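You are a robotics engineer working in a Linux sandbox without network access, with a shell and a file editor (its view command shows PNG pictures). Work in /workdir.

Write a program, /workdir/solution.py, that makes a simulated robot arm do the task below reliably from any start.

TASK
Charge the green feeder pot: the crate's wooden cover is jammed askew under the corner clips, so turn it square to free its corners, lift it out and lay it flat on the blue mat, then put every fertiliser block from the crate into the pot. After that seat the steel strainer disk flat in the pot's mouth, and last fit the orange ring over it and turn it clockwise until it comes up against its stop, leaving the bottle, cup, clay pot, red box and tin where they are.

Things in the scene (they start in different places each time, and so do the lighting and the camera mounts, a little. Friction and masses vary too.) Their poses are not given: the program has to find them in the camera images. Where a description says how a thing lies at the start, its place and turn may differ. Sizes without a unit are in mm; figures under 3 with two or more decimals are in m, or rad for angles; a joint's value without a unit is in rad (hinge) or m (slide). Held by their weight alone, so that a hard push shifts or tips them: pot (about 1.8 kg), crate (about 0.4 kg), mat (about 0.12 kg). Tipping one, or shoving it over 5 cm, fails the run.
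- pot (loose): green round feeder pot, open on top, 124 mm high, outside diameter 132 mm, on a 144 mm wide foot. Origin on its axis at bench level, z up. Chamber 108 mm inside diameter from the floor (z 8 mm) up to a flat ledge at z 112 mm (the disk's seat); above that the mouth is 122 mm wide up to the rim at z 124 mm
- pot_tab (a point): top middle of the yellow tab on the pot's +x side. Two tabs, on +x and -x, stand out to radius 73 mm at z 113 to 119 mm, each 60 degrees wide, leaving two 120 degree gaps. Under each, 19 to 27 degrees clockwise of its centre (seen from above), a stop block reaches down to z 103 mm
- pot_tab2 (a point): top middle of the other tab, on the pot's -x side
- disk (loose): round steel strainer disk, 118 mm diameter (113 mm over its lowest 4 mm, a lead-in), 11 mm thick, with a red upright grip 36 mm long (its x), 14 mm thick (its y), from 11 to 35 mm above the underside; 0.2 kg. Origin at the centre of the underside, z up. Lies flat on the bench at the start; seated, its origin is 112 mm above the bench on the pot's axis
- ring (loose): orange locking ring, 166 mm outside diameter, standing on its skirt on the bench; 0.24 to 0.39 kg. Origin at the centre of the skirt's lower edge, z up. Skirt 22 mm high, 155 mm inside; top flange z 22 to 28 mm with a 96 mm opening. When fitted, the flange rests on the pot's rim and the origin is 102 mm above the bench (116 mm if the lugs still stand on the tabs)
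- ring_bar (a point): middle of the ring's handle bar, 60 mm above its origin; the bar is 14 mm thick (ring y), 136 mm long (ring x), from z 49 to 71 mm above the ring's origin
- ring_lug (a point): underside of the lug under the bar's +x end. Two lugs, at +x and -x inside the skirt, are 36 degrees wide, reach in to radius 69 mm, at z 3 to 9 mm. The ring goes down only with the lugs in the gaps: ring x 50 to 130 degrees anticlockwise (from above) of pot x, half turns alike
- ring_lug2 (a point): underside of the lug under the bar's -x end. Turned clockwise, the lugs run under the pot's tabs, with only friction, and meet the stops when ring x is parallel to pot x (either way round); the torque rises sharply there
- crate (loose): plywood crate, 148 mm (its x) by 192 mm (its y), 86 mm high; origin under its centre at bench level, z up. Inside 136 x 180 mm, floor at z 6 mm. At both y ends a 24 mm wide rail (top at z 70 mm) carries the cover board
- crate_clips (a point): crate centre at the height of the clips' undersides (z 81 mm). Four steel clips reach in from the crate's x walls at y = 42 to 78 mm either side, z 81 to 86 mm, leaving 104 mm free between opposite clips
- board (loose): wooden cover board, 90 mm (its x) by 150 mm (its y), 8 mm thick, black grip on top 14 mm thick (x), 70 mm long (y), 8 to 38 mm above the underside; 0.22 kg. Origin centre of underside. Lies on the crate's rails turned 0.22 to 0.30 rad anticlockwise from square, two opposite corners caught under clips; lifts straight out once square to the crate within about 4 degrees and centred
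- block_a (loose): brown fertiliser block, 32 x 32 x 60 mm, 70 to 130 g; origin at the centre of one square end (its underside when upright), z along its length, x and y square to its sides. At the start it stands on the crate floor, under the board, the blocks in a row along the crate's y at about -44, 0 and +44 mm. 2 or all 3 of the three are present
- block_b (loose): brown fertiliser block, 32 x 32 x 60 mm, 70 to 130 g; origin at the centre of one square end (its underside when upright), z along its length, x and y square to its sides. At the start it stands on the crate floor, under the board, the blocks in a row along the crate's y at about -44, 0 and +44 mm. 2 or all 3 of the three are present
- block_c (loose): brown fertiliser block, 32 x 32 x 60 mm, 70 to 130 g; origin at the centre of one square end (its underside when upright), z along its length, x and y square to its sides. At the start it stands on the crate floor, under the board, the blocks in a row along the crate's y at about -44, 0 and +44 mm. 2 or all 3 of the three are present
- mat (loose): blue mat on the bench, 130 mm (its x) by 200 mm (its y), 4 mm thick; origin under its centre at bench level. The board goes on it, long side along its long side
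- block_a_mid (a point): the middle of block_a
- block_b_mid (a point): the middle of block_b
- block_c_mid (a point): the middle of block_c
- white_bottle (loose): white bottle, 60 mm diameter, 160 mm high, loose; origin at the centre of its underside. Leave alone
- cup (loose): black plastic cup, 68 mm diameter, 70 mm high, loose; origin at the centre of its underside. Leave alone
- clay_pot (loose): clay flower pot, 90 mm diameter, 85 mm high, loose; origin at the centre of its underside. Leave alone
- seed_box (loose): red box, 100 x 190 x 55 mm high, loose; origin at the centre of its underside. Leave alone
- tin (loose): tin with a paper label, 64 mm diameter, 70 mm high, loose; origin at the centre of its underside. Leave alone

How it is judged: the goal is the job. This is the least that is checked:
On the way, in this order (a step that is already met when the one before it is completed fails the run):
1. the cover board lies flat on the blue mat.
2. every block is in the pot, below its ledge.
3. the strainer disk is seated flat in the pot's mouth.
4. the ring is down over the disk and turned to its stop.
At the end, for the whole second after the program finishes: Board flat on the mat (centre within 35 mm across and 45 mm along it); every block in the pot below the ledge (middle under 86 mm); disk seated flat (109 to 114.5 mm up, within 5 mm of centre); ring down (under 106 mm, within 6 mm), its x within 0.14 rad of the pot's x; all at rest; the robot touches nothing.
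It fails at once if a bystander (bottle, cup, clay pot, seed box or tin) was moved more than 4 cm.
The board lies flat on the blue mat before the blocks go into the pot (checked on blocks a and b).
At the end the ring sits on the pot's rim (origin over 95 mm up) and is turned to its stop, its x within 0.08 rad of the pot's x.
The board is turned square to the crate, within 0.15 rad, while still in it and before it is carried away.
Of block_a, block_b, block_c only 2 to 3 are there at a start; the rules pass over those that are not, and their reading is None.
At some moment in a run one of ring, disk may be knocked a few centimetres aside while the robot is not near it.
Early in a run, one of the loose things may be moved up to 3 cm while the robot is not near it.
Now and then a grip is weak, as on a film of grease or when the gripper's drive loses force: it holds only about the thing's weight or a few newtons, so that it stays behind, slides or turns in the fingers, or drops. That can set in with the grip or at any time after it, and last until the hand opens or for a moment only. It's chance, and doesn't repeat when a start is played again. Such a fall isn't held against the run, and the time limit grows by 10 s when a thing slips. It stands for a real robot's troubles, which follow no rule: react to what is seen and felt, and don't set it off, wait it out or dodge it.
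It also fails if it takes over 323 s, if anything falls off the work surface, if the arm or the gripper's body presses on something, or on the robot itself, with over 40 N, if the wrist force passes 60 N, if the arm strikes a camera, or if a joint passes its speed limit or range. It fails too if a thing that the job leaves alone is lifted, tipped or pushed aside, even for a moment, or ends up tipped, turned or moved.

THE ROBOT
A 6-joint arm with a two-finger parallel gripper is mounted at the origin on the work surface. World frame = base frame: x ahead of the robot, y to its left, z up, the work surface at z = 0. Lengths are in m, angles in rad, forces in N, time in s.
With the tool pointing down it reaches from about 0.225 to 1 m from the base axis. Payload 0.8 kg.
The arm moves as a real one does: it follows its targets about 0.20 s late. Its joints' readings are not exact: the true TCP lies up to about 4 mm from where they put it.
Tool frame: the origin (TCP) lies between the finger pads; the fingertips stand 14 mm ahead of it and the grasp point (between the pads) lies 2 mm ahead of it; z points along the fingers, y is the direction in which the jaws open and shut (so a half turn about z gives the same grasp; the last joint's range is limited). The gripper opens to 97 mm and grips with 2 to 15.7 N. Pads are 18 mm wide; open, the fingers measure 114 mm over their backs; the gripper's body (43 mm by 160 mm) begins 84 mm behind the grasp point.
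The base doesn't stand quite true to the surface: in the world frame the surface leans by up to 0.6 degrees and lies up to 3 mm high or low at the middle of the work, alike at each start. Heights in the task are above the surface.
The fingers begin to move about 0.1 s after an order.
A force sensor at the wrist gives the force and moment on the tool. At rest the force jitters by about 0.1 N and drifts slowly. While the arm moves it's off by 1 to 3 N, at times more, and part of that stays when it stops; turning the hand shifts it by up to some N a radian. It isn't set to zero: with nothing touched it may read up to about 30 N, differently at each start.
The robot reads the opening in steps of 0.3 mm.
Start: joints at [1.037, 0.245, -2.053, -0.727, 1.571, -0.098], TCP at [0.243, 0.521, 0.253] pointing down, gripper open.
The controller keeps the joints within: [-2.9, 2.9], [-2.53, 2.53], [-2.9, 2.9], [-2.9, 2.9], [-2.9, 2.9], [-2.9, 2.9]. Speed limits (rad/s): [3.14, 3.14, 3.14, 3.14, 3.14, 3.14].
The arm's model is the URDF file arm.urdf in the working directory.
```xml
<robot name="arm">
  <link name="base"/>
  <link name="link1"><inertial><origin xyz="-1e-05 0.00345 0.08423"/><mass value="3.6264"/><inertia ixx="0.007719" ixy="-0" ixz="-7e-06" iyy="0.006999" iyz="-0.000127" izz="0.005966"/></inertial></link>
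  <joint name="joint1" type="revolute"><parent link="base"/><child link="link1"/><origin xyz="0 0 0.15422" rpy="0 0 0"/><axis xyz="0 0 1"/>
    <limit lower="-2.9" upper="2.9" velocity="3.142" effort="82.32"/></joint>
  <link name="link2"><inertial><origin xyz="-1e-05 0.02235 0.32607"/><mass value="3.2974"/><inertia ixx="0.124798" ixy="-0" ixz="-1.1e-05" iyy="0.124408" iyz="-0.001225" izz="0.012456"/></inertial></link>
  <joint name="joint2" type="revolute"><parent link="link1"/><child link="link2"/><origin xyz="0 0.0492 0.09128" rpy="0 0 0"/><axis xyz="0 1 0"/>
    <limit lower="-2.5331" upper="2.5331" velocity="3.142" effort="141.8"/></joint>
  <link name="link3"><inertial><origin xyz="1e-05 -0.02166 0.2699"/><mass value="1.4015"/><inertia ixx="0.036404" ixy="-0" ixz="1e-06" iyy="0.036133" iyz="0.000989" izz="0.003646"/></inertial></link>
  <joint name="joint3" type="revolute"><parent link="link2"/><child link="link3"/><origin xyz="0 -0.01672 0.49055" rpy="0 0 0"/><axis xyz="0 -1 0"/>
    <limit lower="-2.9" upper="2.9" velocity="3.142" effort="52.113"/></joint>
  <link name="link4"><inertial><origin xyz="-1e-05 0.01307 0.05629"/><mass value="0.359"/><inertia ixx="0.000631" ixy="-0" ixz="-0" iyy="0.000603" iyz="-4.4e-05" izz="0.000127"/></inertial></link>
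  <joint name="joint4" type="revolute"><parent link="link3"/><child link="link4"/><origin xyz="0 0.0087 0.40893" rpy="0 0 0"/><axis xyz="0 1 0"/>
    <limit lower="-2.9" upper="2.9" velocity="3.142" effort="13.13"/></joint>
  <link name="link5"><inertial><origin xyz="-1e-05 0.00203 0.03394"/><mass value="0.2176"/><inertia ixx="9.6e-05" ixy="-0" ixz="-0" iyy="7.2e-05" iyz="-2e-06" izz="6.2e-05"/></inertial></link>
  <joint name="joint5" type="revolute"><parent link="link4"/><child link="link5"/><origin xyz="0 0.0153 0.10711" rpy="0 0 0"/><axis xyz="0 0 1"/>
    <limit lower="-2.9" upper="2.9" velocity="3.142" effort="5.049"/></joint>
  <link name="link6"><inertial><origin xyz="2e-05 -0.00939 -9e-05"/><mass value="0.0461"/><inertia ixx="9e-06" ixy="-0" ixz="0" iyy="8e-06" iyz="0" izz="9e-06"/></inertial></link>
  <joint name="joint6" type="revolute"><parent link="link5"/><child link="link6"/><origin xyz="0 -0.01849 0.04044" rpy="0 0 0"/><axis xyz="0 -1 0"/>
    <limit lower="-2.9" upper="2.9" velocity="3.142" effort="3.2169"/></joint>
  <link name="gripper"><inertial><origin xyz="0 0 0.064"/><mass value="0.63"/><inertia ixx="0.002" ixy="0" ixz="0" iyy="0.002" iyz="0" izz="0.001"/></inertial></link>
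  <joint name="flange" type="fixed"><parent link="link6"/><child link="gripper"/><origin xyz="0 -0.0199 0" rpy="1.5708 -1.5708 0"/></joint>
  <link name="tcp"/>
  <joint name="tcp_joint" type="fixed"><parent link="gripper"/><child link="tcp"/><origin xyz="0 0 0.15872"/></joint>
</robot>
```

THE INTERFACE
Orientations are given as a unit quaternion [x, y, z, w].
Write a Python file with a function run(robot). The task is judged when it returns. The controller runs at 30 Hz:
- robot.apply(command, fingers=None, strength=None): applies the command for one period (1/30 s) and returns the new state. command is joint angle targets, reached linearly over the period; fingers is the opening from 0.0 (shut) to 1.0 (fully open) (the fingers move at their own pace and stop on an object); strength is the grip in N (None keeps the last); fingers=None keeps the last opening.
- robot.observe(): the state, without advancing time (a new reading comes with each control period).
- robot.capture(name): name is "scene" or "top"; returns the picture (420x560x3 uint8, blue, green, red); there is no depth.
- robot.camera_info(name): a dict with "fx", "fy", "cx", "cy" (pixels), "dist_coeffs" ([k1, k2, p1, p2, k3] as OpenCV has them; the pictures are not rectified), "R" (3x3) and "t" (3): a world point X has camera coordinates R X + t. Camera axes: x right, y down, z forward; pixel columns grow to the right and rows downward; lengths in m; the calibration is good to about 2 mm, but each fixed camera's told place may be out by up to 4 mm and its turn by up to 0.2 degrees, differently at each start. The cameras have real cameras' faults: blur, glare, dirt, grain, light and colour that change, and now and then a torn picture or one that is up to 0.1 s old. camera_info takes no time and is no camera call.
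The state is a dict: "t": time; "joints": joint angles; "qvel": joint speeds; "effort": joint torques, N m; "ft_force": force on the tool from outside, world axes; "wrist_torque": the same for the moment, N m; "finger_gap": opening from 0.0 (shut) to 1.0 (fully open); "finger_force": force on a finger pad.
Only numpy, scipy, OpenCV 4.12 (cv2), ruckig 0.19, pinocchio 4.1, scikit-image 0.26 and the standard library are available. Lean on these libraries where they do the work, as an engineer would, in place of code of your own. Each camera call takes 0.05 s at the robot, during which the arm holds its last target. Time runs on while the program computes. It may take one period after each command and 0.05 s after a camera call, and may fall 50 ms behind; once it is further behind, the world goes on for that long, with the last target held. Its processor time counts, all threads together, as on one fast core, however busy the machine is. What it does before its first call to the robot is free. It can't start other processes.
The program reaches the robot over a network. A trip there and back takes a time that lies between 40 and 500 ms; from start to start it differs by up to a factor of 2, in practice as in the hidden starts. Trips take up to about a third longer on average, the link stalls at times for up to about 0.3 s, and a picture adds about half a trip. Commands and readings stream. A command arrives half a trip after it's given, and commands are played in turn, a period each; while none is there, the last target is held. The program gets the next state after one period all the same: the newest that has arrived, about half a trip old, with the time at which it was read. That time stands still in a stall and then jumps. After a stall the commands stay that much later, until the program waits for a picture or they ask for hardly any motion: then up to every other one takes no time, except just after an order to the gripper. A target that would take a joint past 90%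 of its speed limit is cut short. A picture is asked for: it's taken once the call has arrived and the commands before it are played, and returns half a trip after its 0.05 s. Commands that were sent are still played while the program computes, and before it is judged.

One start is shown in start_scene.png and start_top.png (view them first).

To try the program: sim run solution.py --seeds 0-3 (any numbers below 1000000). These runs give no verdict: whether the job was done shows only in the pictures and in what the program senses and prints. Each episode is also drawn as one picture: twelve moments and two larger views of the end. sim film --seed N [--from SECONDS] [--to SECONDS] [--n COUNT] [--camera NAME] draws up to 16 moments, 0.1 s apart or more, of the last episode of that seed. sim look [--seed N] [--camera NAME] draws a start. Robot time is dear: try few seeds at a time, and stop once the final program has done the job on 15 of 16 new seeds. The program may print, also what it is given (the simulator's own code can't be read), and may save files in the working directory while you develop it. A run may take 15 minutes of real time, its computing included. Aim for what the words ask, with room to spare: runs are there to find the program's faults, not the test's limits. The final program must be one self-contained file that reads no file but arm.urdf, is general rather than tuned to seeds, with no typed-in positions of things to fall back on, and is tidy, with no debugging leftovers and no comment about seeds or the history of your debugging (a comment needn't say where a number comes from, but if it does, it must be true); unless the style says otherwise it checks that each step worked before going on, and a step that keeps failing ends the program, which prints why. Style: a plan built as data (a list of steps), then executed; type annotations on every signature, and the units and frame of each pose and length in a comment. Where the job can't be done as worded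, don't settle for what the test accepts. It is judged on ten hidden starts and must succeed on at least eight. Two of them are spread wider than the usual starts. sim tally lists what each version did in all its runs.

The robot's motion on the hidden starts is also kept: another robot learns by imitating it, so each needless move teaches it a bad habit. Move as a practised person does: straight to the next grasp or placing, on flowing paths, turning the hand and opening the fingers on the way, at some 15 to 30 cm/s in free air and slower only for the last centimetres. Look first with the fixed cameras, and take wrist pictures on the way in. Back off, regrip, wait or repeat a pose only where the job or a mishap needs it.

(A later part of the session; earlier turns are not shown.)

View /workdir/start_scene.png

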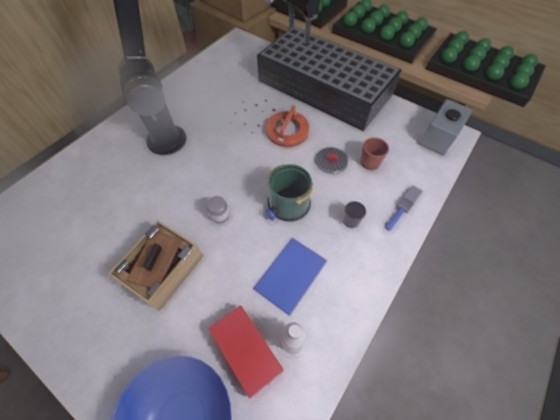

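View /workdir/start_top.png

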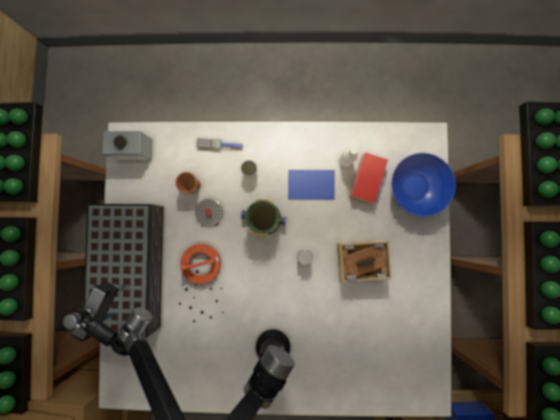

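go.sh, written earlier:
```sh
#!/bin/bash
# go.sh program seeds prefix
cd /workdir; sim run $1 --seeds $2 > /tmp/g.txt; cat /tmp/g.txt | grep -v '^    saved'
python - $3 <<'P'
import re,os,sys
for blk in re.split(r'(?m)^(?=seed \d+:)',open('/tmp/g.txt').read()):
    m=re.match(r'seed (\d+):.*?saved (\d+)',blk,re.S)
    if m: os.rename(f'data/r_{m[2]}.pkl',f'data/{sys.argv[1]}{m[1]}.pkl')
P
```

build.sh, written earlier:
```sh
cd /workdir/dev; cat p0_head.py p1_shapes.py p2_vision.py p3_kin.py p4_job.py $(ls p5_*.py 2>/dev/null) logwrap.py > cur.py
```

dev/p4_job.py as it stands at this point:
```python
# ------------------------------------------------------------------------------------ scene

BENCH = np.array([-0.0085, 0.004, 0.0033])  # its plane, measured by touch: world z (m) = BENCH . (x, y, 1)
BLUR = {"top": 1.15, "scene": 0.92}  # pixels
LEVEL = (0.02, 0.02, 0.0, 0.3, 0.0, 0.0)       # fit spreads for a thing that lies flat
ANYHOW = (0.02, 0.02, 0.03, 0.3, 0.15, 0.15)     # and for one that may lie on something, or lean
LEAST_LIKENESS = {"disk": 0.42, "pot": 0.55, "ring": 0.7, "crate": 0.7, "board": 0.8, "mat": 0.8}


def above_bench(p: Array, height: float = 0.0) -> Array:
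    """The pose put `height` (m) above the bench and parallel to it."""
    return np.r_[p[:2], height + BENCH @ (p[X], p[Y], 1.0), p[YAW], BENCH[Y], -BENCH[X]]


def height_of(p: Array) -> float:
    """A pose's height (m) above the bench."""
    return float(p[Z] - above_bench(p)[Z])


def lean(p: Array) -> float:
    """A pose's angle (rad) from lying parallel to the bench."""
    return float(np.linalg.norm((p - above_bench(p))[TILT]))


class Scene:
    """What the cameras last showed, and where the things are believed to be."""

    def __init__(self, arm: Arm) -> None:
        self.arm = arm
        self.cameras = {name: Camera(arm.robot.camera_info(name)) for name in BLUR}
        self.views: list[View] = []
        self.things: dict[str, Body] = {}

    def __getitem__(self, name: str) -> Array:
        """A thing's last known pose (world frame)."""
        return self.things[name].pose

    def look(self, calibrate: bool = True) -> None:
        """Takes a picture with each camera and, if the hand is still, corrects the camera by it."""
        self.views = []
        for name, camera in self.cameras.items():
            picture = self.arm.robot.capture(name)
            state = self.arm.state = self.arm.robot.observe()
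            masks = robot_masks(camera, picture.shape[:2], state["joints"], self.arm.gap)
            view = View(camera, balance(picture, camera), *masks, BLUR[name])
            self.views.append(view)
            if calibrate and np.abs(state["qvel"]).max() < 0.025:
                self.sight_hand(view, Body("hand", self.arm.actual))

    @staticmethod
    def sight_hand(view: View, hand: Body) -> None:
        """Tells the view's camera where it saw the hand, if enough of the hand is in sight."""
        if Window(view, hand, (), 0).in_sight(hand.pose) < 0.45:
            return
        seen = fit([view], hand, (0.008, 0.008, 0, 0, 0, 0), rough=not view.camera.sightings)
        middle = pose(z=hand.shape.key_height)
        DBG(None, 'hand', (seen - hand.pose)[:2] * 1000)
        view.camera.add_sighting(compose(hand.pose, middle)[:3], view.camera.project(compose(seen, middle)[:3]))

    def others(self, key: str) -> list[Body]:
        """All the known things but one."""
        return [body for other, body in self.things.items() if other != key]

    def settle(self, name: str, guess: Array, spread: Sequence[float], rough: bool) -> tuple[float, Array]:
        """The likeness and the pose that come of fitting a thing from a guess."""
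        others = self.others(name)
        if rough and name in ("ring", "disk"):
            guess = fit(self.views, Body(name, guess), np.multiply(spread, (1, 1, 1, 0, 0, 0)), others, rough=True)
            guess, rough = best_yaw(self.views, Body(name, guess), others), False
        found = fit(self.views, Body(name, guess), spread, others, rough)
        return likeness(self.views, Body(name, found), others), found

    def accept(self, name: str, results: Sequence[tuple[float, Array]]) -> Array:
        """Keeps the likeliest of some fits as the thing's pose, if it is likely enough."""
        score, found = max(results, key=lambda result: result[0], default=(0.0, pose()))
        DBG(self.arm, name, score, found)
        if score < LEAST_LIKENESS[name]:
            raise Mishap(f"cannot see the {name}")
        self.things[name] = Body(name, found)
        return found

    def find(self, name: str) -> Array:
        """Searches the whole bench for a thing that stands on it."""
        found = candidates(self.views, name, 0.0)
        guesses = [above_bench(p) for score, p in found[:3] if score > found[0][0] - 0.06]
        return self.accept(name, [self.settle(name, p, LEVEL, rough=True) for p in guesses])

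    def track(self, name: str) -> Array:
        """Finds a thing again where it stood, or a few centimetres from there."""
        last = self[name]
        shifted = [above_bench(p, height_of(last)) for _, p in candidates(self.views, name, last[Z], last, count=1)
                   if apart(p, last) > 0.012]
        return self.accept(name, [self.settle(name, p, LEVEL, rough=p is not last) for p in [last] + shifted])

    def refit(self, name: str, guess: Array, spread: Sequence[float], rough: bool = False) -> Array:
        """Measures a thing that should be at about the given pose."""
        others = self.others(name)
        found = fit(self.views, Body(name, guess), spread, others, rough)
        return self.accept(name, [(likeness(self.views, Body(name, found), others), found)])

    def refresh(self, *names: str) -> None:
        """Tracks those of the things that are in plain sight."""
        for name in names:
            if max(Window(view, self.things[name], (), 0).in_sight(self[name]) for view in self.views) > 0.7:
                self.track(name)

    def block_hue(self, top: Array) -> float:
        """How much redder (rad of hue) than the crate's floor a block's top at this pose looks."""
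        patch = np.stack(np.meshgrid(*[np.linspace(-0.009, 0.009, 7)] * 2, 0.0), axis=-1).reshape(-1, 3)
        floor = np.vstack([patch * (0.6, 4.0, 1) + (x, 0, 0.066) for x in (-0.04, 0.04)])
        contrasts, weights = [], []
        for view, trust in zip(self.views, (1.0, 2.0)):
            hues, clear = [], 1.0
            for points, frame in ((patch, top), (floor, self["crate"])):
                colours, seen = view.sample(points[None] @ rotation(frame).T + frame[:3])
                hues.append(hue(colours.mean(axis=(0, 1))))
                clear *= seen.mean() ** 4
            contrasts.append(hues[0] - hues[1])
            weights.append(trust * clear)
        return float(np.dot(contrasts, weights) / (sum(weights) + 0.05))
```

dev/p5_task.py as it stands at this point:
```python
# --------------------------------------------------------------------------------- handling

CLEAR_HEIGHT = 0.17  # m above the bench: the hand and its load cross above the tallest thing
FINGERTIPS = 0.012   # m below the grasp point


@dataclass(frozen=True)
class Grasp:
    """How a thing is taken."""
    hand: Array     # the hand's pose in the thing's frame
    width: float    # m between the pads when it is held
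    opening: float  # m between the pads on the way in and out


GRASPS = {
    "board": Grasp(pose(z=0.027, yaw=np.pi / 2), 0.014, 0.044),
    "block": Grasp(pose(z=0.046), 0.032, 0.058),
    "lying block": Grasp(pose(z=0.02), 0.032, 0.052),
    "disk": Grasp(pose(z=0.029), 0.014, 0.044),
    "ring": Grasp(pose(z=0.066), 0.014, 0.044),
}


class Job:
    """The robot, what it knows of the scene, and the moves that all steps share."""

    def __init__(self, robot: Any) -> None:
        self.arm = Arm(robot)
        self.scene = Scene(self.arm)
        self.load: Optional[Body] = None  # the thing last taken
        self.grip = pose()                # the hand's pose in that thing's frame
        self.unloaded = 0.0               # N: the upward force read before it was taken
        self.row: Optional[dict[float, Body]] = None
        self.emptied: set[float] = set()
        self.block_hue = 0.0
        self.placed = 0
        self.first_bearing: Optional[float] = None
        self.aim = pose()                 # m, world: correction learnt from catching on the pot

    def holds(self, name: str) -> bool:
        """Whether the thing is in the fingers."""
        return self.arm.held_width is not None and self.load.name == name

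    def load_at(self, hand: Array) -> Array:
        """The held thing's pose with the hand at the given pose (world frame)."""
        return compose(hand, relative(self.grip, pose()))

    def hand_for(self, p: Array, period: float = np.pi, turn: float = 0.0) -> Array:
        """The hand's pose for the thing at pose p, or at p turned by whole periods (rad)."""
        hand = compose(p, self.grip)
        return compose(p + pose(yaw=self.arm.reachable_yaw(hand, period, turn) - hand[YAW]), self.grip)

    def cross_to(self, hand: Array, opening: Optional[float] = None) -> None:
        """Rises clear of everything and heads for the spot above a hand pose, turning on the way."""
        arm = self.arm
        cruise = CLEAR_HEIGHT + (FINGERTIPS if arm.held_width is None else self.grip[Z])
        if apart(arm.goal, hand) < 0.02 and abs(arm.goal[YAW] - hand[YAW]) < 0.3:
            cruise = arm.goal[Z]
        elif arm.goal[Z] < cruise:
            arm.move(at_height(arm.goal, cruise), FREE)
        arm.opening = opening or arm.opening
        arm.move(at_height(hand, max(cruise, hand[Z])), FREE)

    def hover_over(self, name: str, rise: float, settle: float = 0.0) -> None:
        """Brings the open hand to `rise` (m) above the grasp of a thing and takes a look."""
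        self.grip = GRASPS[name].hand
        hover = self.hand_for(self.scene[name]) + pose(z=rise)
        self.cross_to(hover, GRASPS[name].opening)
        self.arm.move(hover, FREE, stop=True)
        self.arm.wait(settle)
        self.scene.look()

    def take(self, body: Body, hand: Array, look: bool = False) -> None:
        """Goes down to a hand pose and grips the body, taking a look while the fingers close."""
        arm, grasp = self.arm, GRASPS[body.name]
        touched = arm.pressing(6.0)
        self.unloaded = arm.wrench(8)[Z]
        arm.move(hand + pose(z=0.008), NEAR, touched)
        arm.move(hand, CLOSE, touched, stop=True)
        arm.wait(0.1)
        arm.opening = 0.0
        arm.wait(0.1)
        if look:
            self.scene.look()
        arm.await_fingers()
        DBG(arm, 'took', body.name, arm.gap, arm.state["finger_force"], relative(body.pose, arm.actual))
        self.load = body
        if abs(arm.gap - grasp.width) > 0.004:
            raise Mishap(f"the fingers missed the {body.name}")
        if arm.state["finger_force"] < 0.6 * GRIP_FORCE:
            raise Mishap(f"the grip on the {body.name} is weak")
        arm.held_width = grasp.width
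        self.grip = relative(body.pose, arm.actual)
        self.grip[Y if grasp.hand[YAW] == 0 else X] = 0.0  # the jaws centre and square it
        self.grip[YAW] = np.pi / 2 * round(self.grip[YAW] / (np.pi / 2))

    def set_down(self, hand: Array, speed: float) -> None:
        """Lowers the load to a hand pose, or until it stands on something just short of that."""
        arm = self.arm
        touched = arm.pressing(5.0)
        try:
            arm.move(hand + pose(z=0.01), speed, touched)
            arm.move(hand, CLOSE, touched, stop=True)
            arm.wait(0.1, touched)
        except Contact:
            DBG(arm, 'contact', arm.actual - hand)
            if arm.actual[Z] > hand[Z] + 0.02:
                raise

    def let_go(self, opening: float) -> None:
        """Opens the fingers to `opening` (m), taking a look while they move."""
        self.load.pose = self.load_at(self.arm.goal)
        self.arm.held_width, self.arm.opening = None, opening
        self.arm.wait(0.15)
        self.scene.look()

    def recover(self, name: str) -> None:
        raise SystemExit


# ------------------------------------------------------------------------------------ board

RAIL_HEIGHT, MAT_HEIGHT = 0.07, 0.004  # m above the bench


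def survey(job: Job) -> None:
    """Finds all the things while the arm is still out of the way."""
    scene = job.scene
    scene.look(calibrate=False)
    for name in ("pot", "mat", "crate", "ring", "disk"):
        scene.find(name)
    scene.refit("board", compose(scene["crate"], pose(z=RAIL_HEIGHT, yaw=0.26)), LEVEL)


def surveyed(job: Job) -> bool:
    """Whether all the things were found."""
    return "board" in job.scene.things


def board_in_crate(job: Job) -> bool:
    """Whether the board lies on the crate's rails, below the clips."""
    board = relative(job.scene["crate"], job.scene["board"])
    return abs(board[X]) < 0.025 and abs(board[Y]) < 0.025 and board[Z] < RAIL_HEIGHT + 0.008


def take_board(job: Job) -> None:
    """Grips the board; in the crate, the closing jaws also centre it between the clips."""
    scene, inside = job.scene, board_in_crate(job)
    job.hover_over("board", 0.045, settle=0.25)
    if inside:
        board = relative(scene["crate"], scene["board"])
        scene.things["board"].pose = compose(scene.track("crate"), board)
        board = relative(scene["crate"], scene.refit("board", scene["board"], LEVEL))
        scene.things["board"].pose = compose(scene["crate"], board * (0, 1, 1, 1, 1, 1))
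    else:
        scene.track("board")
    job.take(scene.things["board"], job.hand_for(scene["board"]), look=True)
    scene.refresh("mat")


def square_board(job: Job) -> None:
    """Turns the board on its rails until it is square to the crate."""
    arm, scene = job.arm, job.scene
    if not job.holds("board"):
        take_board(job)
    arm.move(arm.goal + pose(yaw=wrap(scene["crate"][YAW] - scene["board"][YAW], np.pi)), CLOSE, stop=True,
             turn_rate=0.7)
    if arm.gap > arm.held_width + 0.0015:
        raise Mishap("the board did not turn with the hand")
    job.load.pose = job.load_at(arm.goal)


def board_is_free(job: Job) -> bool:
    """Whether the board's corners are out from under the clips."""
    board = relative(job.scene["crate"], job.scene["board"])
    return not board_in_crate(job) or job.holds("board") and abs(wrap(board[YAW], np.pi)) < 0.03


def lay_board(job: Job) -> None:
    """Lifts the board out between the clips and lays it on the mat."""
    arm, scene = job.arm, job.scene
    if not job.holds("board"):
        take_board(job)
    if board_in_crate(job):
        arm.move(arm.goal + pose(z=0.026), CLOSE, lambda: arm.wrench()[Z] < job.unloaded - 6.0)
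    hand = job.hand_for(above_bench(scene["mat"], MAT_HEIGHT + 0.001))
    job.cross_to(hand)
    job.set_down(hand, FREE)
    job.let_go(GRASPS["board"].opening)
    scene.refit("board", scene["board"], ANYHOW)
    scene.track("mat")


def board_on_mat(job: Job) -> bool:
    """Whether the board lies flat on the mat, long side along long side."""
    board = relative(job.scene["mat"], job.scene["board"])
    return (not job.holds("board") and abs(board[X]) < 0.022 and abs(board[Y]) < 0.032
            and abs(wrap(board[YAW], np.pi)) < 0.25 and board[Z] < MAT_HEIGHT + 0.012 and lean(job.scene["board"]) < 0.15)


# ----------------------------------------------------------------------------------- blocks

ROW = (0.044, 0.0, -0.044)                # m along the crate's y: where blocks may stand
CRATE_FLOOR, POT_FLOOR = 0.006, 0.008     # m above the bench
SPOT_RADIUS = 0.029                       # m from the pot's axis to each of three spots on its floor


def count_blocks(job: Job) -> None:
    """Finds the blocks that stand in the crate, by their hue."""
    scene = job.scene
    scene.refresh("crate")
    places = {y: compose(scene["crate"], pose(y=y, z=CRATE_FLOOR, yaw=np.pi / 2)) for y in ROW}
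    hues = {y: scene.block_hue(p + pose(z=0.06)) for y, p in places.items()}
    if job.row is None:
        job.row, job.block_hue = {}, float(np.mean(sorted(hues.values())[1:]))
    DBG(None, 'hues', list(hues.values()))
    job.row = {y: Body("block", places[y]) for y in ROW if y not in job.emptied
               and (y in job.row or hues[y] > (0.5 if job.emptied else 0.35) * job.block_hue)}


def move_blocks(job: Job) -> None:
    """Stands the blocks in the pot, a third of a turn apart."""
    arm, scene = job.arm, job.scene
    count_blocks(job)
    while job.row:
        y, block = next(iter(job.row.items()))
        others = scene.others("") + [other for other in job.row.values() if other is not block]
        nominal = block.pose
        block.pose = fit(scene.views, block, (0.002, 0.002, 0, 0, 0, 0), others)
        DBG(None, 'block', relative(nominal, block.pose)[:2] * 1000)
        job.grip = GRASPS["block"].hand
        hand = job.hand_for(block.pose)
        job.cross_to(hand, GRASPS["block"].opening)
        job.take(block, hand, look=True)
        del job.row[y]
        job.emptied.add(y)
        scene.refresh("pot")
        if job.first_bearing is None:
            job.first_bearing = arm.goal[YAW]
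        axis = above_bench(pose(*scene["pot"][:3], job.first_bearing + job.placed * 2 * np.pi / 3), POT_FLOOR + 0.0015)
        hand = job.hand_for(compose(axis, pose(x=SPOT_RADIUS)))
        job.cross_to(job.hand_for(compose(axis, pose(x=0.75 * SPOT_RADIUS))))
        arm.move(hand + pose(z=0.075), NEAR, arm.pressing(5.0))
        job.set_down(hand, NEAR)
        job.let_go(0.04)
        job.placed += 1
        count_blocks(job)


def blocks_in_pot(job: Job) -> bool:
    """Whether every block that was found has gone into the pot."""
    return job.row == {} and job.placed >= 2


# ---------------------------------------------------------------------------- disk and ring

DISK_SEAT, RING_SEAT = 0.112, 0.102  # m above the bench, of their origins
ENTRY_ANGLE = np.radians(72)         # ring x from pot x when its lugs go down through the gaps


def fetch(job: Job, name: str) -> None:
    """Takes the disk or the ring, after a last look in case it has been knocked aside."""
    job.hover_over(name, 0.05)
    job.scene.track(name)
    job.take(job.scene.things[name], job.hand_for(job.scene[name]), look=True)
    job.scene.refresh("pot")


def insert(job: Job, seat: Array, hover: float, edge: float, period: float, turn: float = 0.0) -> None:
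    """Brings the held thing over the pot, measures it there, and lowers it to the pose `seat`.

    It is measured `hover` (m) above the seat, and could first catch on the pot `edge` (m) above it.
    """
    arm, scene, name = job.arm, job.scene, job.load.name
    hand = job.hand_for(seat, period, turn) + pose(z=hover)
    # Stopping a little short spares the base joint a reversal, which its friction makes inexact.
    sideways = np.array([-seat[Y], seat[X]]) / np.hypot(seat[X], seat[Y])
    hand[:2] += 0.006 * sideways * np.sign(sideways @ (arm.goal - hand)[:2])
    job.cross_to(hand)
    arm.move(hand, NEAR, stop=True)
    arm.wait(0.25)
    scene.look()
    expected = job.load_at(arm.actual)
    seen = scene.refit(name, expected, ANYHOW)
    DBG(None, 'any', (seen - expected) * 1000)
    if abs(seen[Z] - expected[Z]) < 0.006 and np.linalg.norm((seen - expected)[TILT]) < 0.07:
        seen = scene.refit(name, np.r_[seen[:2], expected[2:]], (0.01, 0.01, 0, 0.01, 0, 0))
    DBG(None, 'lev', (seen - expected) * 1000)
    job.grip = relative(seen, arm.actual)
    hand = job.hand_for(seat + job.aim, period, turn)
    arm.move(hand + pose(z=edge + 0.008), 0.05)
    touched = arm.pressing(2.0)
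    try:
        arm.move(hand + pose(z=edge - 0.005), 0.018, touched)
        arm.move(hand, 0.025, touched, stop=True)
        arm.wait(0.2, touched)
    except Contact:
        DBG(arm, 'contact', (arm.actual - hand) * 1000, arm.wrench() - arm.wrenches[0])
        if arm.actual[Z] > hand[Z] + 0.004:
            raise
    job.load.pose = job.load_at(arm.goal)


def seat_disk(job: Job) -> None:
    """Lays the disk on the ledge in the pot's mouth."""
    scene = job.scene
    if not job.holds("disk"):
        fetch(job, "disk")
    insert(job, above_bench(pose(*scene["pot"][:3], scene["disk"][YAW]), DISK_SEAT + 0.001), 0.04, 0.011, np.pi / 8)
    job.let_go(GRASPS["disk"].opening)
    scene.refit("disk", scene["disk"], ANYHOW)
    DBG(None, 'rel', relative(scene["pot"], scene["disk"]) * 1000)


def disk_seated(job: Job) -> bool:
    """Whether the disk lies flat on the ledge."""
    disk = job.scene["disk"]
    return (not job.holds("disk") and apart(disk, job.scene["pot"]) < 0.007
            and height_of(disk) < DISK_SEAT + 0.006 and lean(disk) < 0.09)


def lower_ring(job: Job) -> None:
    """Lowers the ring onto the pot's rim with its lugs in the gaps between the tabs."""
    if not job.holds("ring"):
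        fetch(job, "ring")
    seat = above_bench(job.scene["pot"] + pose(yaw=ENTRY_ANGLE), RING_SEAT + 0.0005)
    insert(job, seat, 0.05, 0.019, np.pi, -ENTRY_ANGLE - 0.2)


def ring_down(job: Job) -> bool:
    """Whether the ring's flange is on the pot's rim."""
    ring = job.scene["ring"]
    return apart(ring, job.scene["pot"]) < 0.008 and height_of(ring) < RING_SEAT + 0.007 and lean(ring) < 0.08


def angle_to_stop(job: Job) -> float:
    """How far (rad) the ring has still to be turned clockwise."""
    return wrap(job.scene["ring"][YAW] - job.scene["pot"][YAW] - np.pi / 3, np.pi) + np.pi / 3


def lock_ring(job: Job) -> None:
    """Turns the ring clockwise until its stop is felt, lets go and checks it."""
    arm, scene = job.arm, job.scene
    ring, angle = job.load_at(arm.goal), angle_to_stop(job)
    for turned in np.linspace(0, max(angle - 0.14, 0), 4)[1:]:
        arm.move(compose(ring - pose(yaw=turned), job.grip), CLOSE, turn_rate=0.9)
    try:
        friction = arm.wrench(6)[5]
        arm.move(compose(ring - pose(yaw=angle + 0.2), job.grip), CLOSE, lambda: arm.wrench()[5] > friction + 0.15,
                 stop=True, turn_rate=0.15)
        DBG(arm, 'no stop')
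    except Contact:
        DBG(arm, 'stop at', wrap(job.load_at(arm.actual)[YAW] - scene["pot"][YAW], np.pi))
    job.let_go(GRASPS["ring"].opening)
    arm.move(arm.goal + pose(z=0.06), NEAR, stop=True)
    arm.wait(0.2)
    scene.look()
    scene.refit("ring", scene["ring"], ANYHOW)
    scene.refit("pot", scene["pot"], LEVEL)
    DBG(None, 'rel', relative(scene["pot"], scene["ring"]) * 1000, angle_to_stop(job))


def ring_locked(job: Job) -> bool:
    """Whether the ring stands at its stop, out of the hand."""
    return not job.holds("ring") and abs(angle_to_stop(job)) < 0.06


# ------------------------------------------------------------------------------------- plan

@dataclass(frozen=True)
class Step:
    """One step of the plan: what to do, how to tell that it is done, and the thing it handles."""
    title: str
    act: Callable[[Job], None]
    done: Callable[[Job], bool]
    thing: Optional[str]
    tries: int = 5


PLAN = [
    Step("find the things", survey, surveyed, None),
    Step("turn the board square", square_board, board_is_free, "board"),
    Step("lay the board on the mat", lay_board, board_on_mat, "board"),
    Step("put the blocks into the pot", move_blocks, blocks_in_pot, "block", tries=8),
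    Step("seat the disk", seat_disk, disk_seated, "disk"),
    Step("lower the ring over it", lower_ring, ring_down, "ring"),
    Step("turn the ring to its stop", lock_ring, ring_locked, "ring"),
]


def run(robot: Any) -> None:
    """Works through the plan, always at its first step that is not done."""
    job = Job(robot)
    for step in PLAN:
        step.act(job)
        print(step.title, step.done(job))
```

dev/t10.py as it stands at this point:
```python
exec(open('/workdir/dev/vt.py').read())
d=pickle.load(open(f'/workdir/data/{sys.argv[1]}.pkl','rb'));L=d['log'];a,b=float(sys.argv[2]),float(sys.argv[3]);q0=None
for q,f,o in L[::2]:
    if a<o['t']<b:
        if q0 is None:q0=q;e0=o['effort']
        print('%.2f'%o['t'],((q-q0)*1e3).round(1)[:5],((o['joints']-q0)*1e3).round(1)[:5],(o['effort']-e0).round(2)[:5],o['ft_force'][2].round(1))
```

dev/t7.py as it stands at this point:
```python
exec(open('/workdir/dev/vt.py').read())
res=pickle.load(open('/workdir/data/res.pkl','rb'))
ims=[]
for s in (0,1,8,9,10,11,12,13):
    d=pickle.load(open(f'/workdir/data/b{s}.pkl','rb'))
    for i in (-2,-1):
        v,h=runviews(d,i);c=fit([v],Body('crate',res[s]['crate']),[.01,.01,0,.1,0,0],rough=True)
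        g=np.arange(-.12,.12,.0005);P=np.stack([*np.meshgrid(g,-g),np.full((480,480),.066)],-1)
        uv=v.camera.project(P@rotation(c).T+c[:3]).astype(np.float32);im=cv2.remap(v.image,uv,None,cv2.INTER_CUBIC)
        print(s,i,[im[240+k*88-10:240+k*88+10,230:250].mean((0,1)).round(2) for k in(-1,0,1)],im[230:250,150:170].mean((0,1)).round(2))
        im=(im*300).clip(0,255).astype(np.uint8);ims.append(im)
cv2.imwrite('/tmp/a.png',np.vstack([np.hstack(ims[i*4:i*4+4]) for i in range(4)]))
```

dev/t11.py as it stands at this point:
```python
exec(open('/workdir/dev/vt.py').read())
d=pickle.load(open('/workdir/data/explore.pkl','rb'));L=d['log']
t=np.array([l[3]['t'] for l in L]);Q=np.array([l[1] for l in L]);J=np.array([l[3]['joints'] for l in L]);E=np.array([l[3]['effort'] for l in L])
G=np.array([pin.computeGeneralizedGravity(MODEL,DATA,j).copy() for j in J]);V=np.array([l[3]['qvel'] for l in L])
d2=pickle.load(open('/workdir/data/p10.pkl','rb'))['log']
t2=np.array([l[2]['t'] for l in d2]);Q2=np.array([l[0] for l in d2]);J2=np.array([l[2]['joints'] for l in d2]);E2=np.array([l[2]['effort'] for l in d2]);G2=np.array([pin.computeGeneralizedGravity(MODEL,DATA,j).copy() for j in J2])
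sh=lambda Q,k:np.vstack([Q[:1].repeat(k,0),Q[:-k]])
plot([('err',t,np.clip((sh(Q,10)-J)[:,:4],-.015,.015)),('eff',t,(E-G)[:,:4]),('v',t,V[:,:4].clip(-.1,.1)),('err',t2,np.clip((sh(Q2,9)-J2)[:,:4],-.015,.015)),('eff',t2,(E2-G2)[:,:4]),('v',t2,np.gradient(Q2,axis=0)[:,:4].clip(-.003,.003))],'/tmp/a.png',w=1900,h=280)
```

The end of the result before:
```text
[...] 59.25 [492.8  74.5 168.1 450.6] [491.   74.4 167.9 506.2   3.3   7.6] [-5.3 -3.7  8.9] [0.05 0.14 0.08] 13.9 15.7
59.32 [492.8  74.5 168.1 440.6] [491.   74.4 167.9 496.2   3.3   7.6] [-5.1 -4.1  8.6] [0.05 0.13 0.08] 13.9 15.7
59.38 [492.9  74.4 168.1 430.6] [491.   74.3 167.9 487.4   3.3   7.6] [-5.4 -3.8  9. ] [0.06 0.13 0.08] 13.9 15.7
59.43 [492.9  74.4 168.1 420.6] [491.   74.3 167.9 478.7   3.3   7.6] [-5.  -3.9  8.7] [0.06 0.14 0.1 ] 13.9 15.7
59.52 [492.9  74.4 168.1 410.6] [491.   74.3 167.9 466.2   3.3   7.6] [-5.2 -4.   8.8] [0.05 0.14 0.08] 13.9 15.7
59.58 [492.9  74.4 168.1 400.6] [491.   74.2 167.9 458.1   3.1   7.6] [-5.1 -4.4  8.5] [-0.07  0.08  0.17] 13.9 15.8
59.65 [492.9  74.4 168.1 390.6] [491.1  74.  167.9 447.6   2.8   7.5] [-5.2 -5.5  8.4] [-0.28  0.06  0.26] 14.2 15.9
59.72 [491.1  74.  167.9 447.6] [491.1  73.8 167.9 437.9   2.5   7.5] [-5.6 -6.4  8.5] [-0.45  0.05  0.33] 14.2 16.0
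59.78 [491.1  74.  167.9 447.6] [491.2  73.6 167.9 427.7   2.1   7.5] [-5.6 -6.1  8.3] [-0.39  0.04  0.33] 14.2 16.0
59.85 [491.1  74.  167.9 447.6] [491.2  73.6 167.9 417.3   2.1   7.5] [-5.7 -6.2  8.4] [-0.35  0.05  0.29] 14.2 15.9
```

```bash
cd /workdir; python - <<'E'
s=open('dev/p4_job.py').read()
s=s.replace("        self.things[name] = Body(name, found)\n","        self.things.setdefault(name, Body(name, found)).pose = found\n")
open('dev/p4_job.py','w').write(s)
s=open('dev/p5_task.py').read()
s=s.replace('''    scene.refit("pot", scene["pot"], LEVEL)\n''','').replace('''    arm.wait(0.25)
    scene.look()''','''    arm.wait(0.25)
    scene.look(calibrate=False)''')
open('dev/p5_task.py','w').write(s)
E
sh dev/build.sh; dev/go.sh dev/cur.py 9-11 f | grep -v -E ' hand | (crate|mat) 0'
cat > dev/t12.py <<'E'
exec(open('/workdir/dev/vt.py').read())
res=pickle.load(open('/workdir/data/res.pkl','rb'))
ims=[]
for s in (1,9,10,11):
    d=pickle.load(open(f'/workdir/data/f{s}.pkl','rb'));r=[]
    n=len(d['shots'])
    for i in (12,13,n-18,n-17,n-14,n-13,n-8,n-7):
        c,im,st=d['shots'][i];uv=proj(d['info'][c],res[s]['pot'][:3]+[0,0,.1]);r.append(cv2.resize(cv2.getRectSubPix(im,(62,62),tuple(map(float,uv))),None,fx=4,fy=4,interpolation=cv2.INTER_CUBIC))
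    ims.append(np.hstack(r))
cv2.imwrite('/tmp/a.png',np.vstack(ims))
E
python dev/t12.py
```

View /tmp/a.png

```text
seed 9: stopped at 16.61 s: the program stopped with an error, or used up its computing time (16.61 s, 0.69 s of it while the program computed)
  peaks (forces smoothed over 0.04 s; joint_speed as a share of its limit): {'wrist_N': 5.34, 'joint_speed': 0.34}
  printed:
    Traceback (most recent call last):
      File "/workdir/dev/cur.py", line 1251, in run
        try: _run(L)
             ~~~~^^^
      File "/workdir/dev/cur.py", line 1231, in run
        step.act(job)
        ~~~~~~~~^^^^^
      File "/workdir/dev/cur.py", line 1079, in move_blocks
        job.cross_to(job.hand_for(compose(axis, pose(x=0.75 * SPOT_RADIUS))))
        ~~~~~~~~~~~~^^^^^^^^^^^^^^^^^^^^^^^^^^^^^^^^^^^^^^^^^^^^^^^^^^^^^^^^^
      File "/workdir/dev/cur.py", line 899, in cross_to
        arm.move(at_height(hand, max(cruise, hand[Z])), FREE)
        ~~~~~~~~^^^^^^^^^^^^^^^^^^^^^^^^^^^^^^^^^^^^^^^^^^^^^
      File "/workdir/dev/cur.py", line 685, in move
        self.watch(touched)
        ~~~~~~~~~~^^^^^^^^^
      File "/workdir/dev/cur.py", line 695, in watch
        raise Mishap("it slipped out of the fingers")
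    program.Mishap: it slipped out of the fingers
    0.51 pot 0.8311 [0.6122, 0.0755, -0.0016, 0.2631, 0.004, 0.0085]
    0.78 ring 0.8426 [0.4508, 0.2931, 0.0006, 2.8347, 0.004, 0.0085]
    0.88 disk 0.6115 [0.6696, 0.2525, -0.0014, 1.6898, 0.004, 0.0085]
    0.88 board 0.9519 [0.4175, -0.384, 0.0682, 0.3325, 0.004, 0.0085]
    find the things True
    5.51 board 0.9584 [0.4165, -0.3853, 0.0682, 0.3231, 0.004, 0.0085]
    7.08 took board 0.0139 15.6844 [-0.0002, -0.0002, 0.0273, 1.5706, -0.001, 0.0006]
    turn the board square True
    11.69 board 0.9489 [0.608, -0.1863, 0.0025, 0.0095, -0.0143, -0.0664]
    lay the board on the mat True
    11.78 hues [0.5624, 0.083, 0.6149]
    11.78 block [0.2468, 1.4617]
    15.40 took block 0.0327 15.2787 [-0.0002, -0.0002, 0.0466, -0.0002, -0.0008, 0.001]
    15.45 pot 0.8399 [0.6113, 0.0727, -0.0016, 0.2771, 0.004, 0.0085]
seed 10: stopped at 33.05 s: the program stopped with an error, or used up its computing time (33.05 s, 0.57 s of it while the program computed)
  peaks (forces smoothed over 0.04 s; joint_speed as a share of its limit): {'wrist_N': 7.23, 'joint_speed': 0.48}
  printed:
    Traceback (most recent call last):
      File "/workdir/dev/cur.py", line 1251, in run
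        try: _run(L)
             ~~~~^^^
      File "/workdir/dev/cur.py", line 1231, in run
        step.act(job)
        ~~~~~~~~^^^^^
      File "/workdir/dev/cur.py", line 1145, in seat_disk
        fetch(job, "disk")
        ~~~~~^^^^^^^^^^^^^
      File "/workdir/dev/cur.py", line 1102, in fetch
        job.take(job.scene.things[name], job.hand_for(job.scene[name]), look=True)
        ~~~~~~~~^^^^^^^^^^^^^^^^^^^^^^^^^^^^^^^^^^^^^^^^^^^^^^^^^^^^^^^^^^^^^^^^^^
      File "/workdir/dev/cur.py", line 926, in take
        raise Mishap(f"the fingers missed the {body.name}")
    program.Mishap: the fingers missed the disk
    0.47 pot 0.8643 [0.5461, 0.0185, -0.0013, 2.7898, 0.004, 0.0085]
    0.66 ring 0.9589 [0.3791, 0.3225, 0.0014, 0.3942, 0.004, 0.0085]
    0.72 disk 0.7814 [0.5732, 0.3037, -0.0003, 2.6852, 0.004, 0.0085]
    0.72 board 0.9725 [0.5308, -0.3184, 0.0675, 0.4138, 0.004, 0.0085]
    find the things True
    5.42 board 0.9721 [0.5323, -0.3194, 0.0675, 0.3981, 0.004, 0.0085]
    7.02 took board 0.0139 15.6509 [-0.0002, -0.0004, 0.0274, 1.57, -0.001, -0.0]
    turn the board square True
    11.53 board 0.9554 [0.7035, -0.1508, 0.0005, 0.0339, 0.0048, 0.0065]
    lay the board on the mat True
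    11.63 hues [0.4114, 0.0097, 0.4119]
    11.63 block [-0.2957, -0.8056]
    15.16 took block 0.0324 15.5089 [-0.0002, -0.0001, 0.0465, -0.0001, -0.0006, 0.0008]
    15.16 pot 0.8685 [0.5465, 0.0161, -0.0013, 2.7874, 0.004, 0.0085]
    19.38 hues [0.0111, -0.0191, 0.3959]
    19.38 block [-1.3141, -1.2039]
    23.52 took block 0.0324 15.3948 [-0.0002, -0.0001, 0.0463, -0.0, -0.0003, 0.0006]
    23.52 pot 0.8462 [0.5465, 0.0158, -0.0013, 2.7897, 0.004, 0.0085]
    27.93 hues [-0.0034, -0.0052, -0.0001]
    put the blocks into the pot True
    30.85 disk 0.6748 [0.5742, 0.2957, -0.0004, 0.6137, 0.004, 0.0085]
    32.98 took disk 0.037 15.7002 [-0.0002, 0.0002, 0.0291, -0.0001, 0.0004, -0.0001]
seed 11: stopped at 12.58 s: the program stopped with an error, or used up its computing time (12.58 s, 0.87 s of it while the program computed)
  peaks (forces smoothed over 0.04 s; joint_speed as a share of its limit): {'wrist_N': 6.52, 'joint_speed': 0.28}
  printed:
    Traceback (most recent call last):
      File "/workdir/dev/cur.py", line 1251, in run
        try: _run(L)
             ~~~~^^^
      File "/workdir/dev/cur.py", line 1231, in run
        step.act(job)
        ~~~~~~~~^^^^^
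      File "/workdir/dev/cur.py", line 1027, in lay_board
        scene.refit("board", scene["board"], ANYHOW)
        ~~~~~~~~~~~^^^^^^^^^^^^^^^^^^^^^^^^^^^^^^^^^
      File "/workdir/dev/cur.py", line 814, in refit
        return self.accept(name, [(likeness(self.views, Body(name, found), others), found)])
               ~~~~~~~~~~~^^^^^^^^^^^^^^^^^^^^^^^^^^^^^^^^^^^^^^^^^^^^^^^^^^^^^^^^^^^^^^^^^^
      File "/workdir/dev/cur.py", line 793, in accept
        raise Mishap(f"cannot see the {name}")
    program.Mishap: cannot see the board
    0.49 pot 0.8651 [0.4761, -0.0171, -0.0008, 2.6658, 0.004, 0.0085]
    0.82 ring 0.9631 [0.4, 0.3586, 0.0013, 0.7522, 0.004, 0.0085]
    0.92 disk 0.8248 [0.6078, 0.2962, -0.0007, 2.6068, 0.004, 0.0085]
    0.92 board 0.9035 [0.3899, -0.3273, 0.0687, 2.8058, 0.004, 0.0085]
    find the things True
    5.69 board 0.9354 [0.3928, -0.3252, 0.0687, 2.8115, 0.004, 0.0085]
    7.27 took board 0.0139 15.6967 [-0.0002, 0.0001, 0.0273, -1.5706, 0.0008, 0.0006]
    turn the board square True
    12.52 board -0.2431 [0.7109, -0.0301, -0.007, 3.2172, 0.0038, 0.0477]
seed 9 drawn, picture: /workdir/pics/film_54_9.png
seed 10 drawn, picture: /workdir/pics/film_54_10.png
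seed 11 drawn, picture: /workdir/pics/film_54_11.png
3 run
Traceback (most recent call last):
  File "/workdir/dev/t12.py", line 8, in <module>
    c,im,st=d['shots'][i];uv=proj(d['info'][c],res[s]['pot'][:3]+[0,0,.1]);r.append(cv2.resize(cv2.getRectSubPix(im,(62,62),tuple(map(float,uv))),None,fx=4,fy=4,interpolation=cv2.INTER_CUBIC))
            ~~~~~~~~~~^^^
IndexError: list index out of range
```

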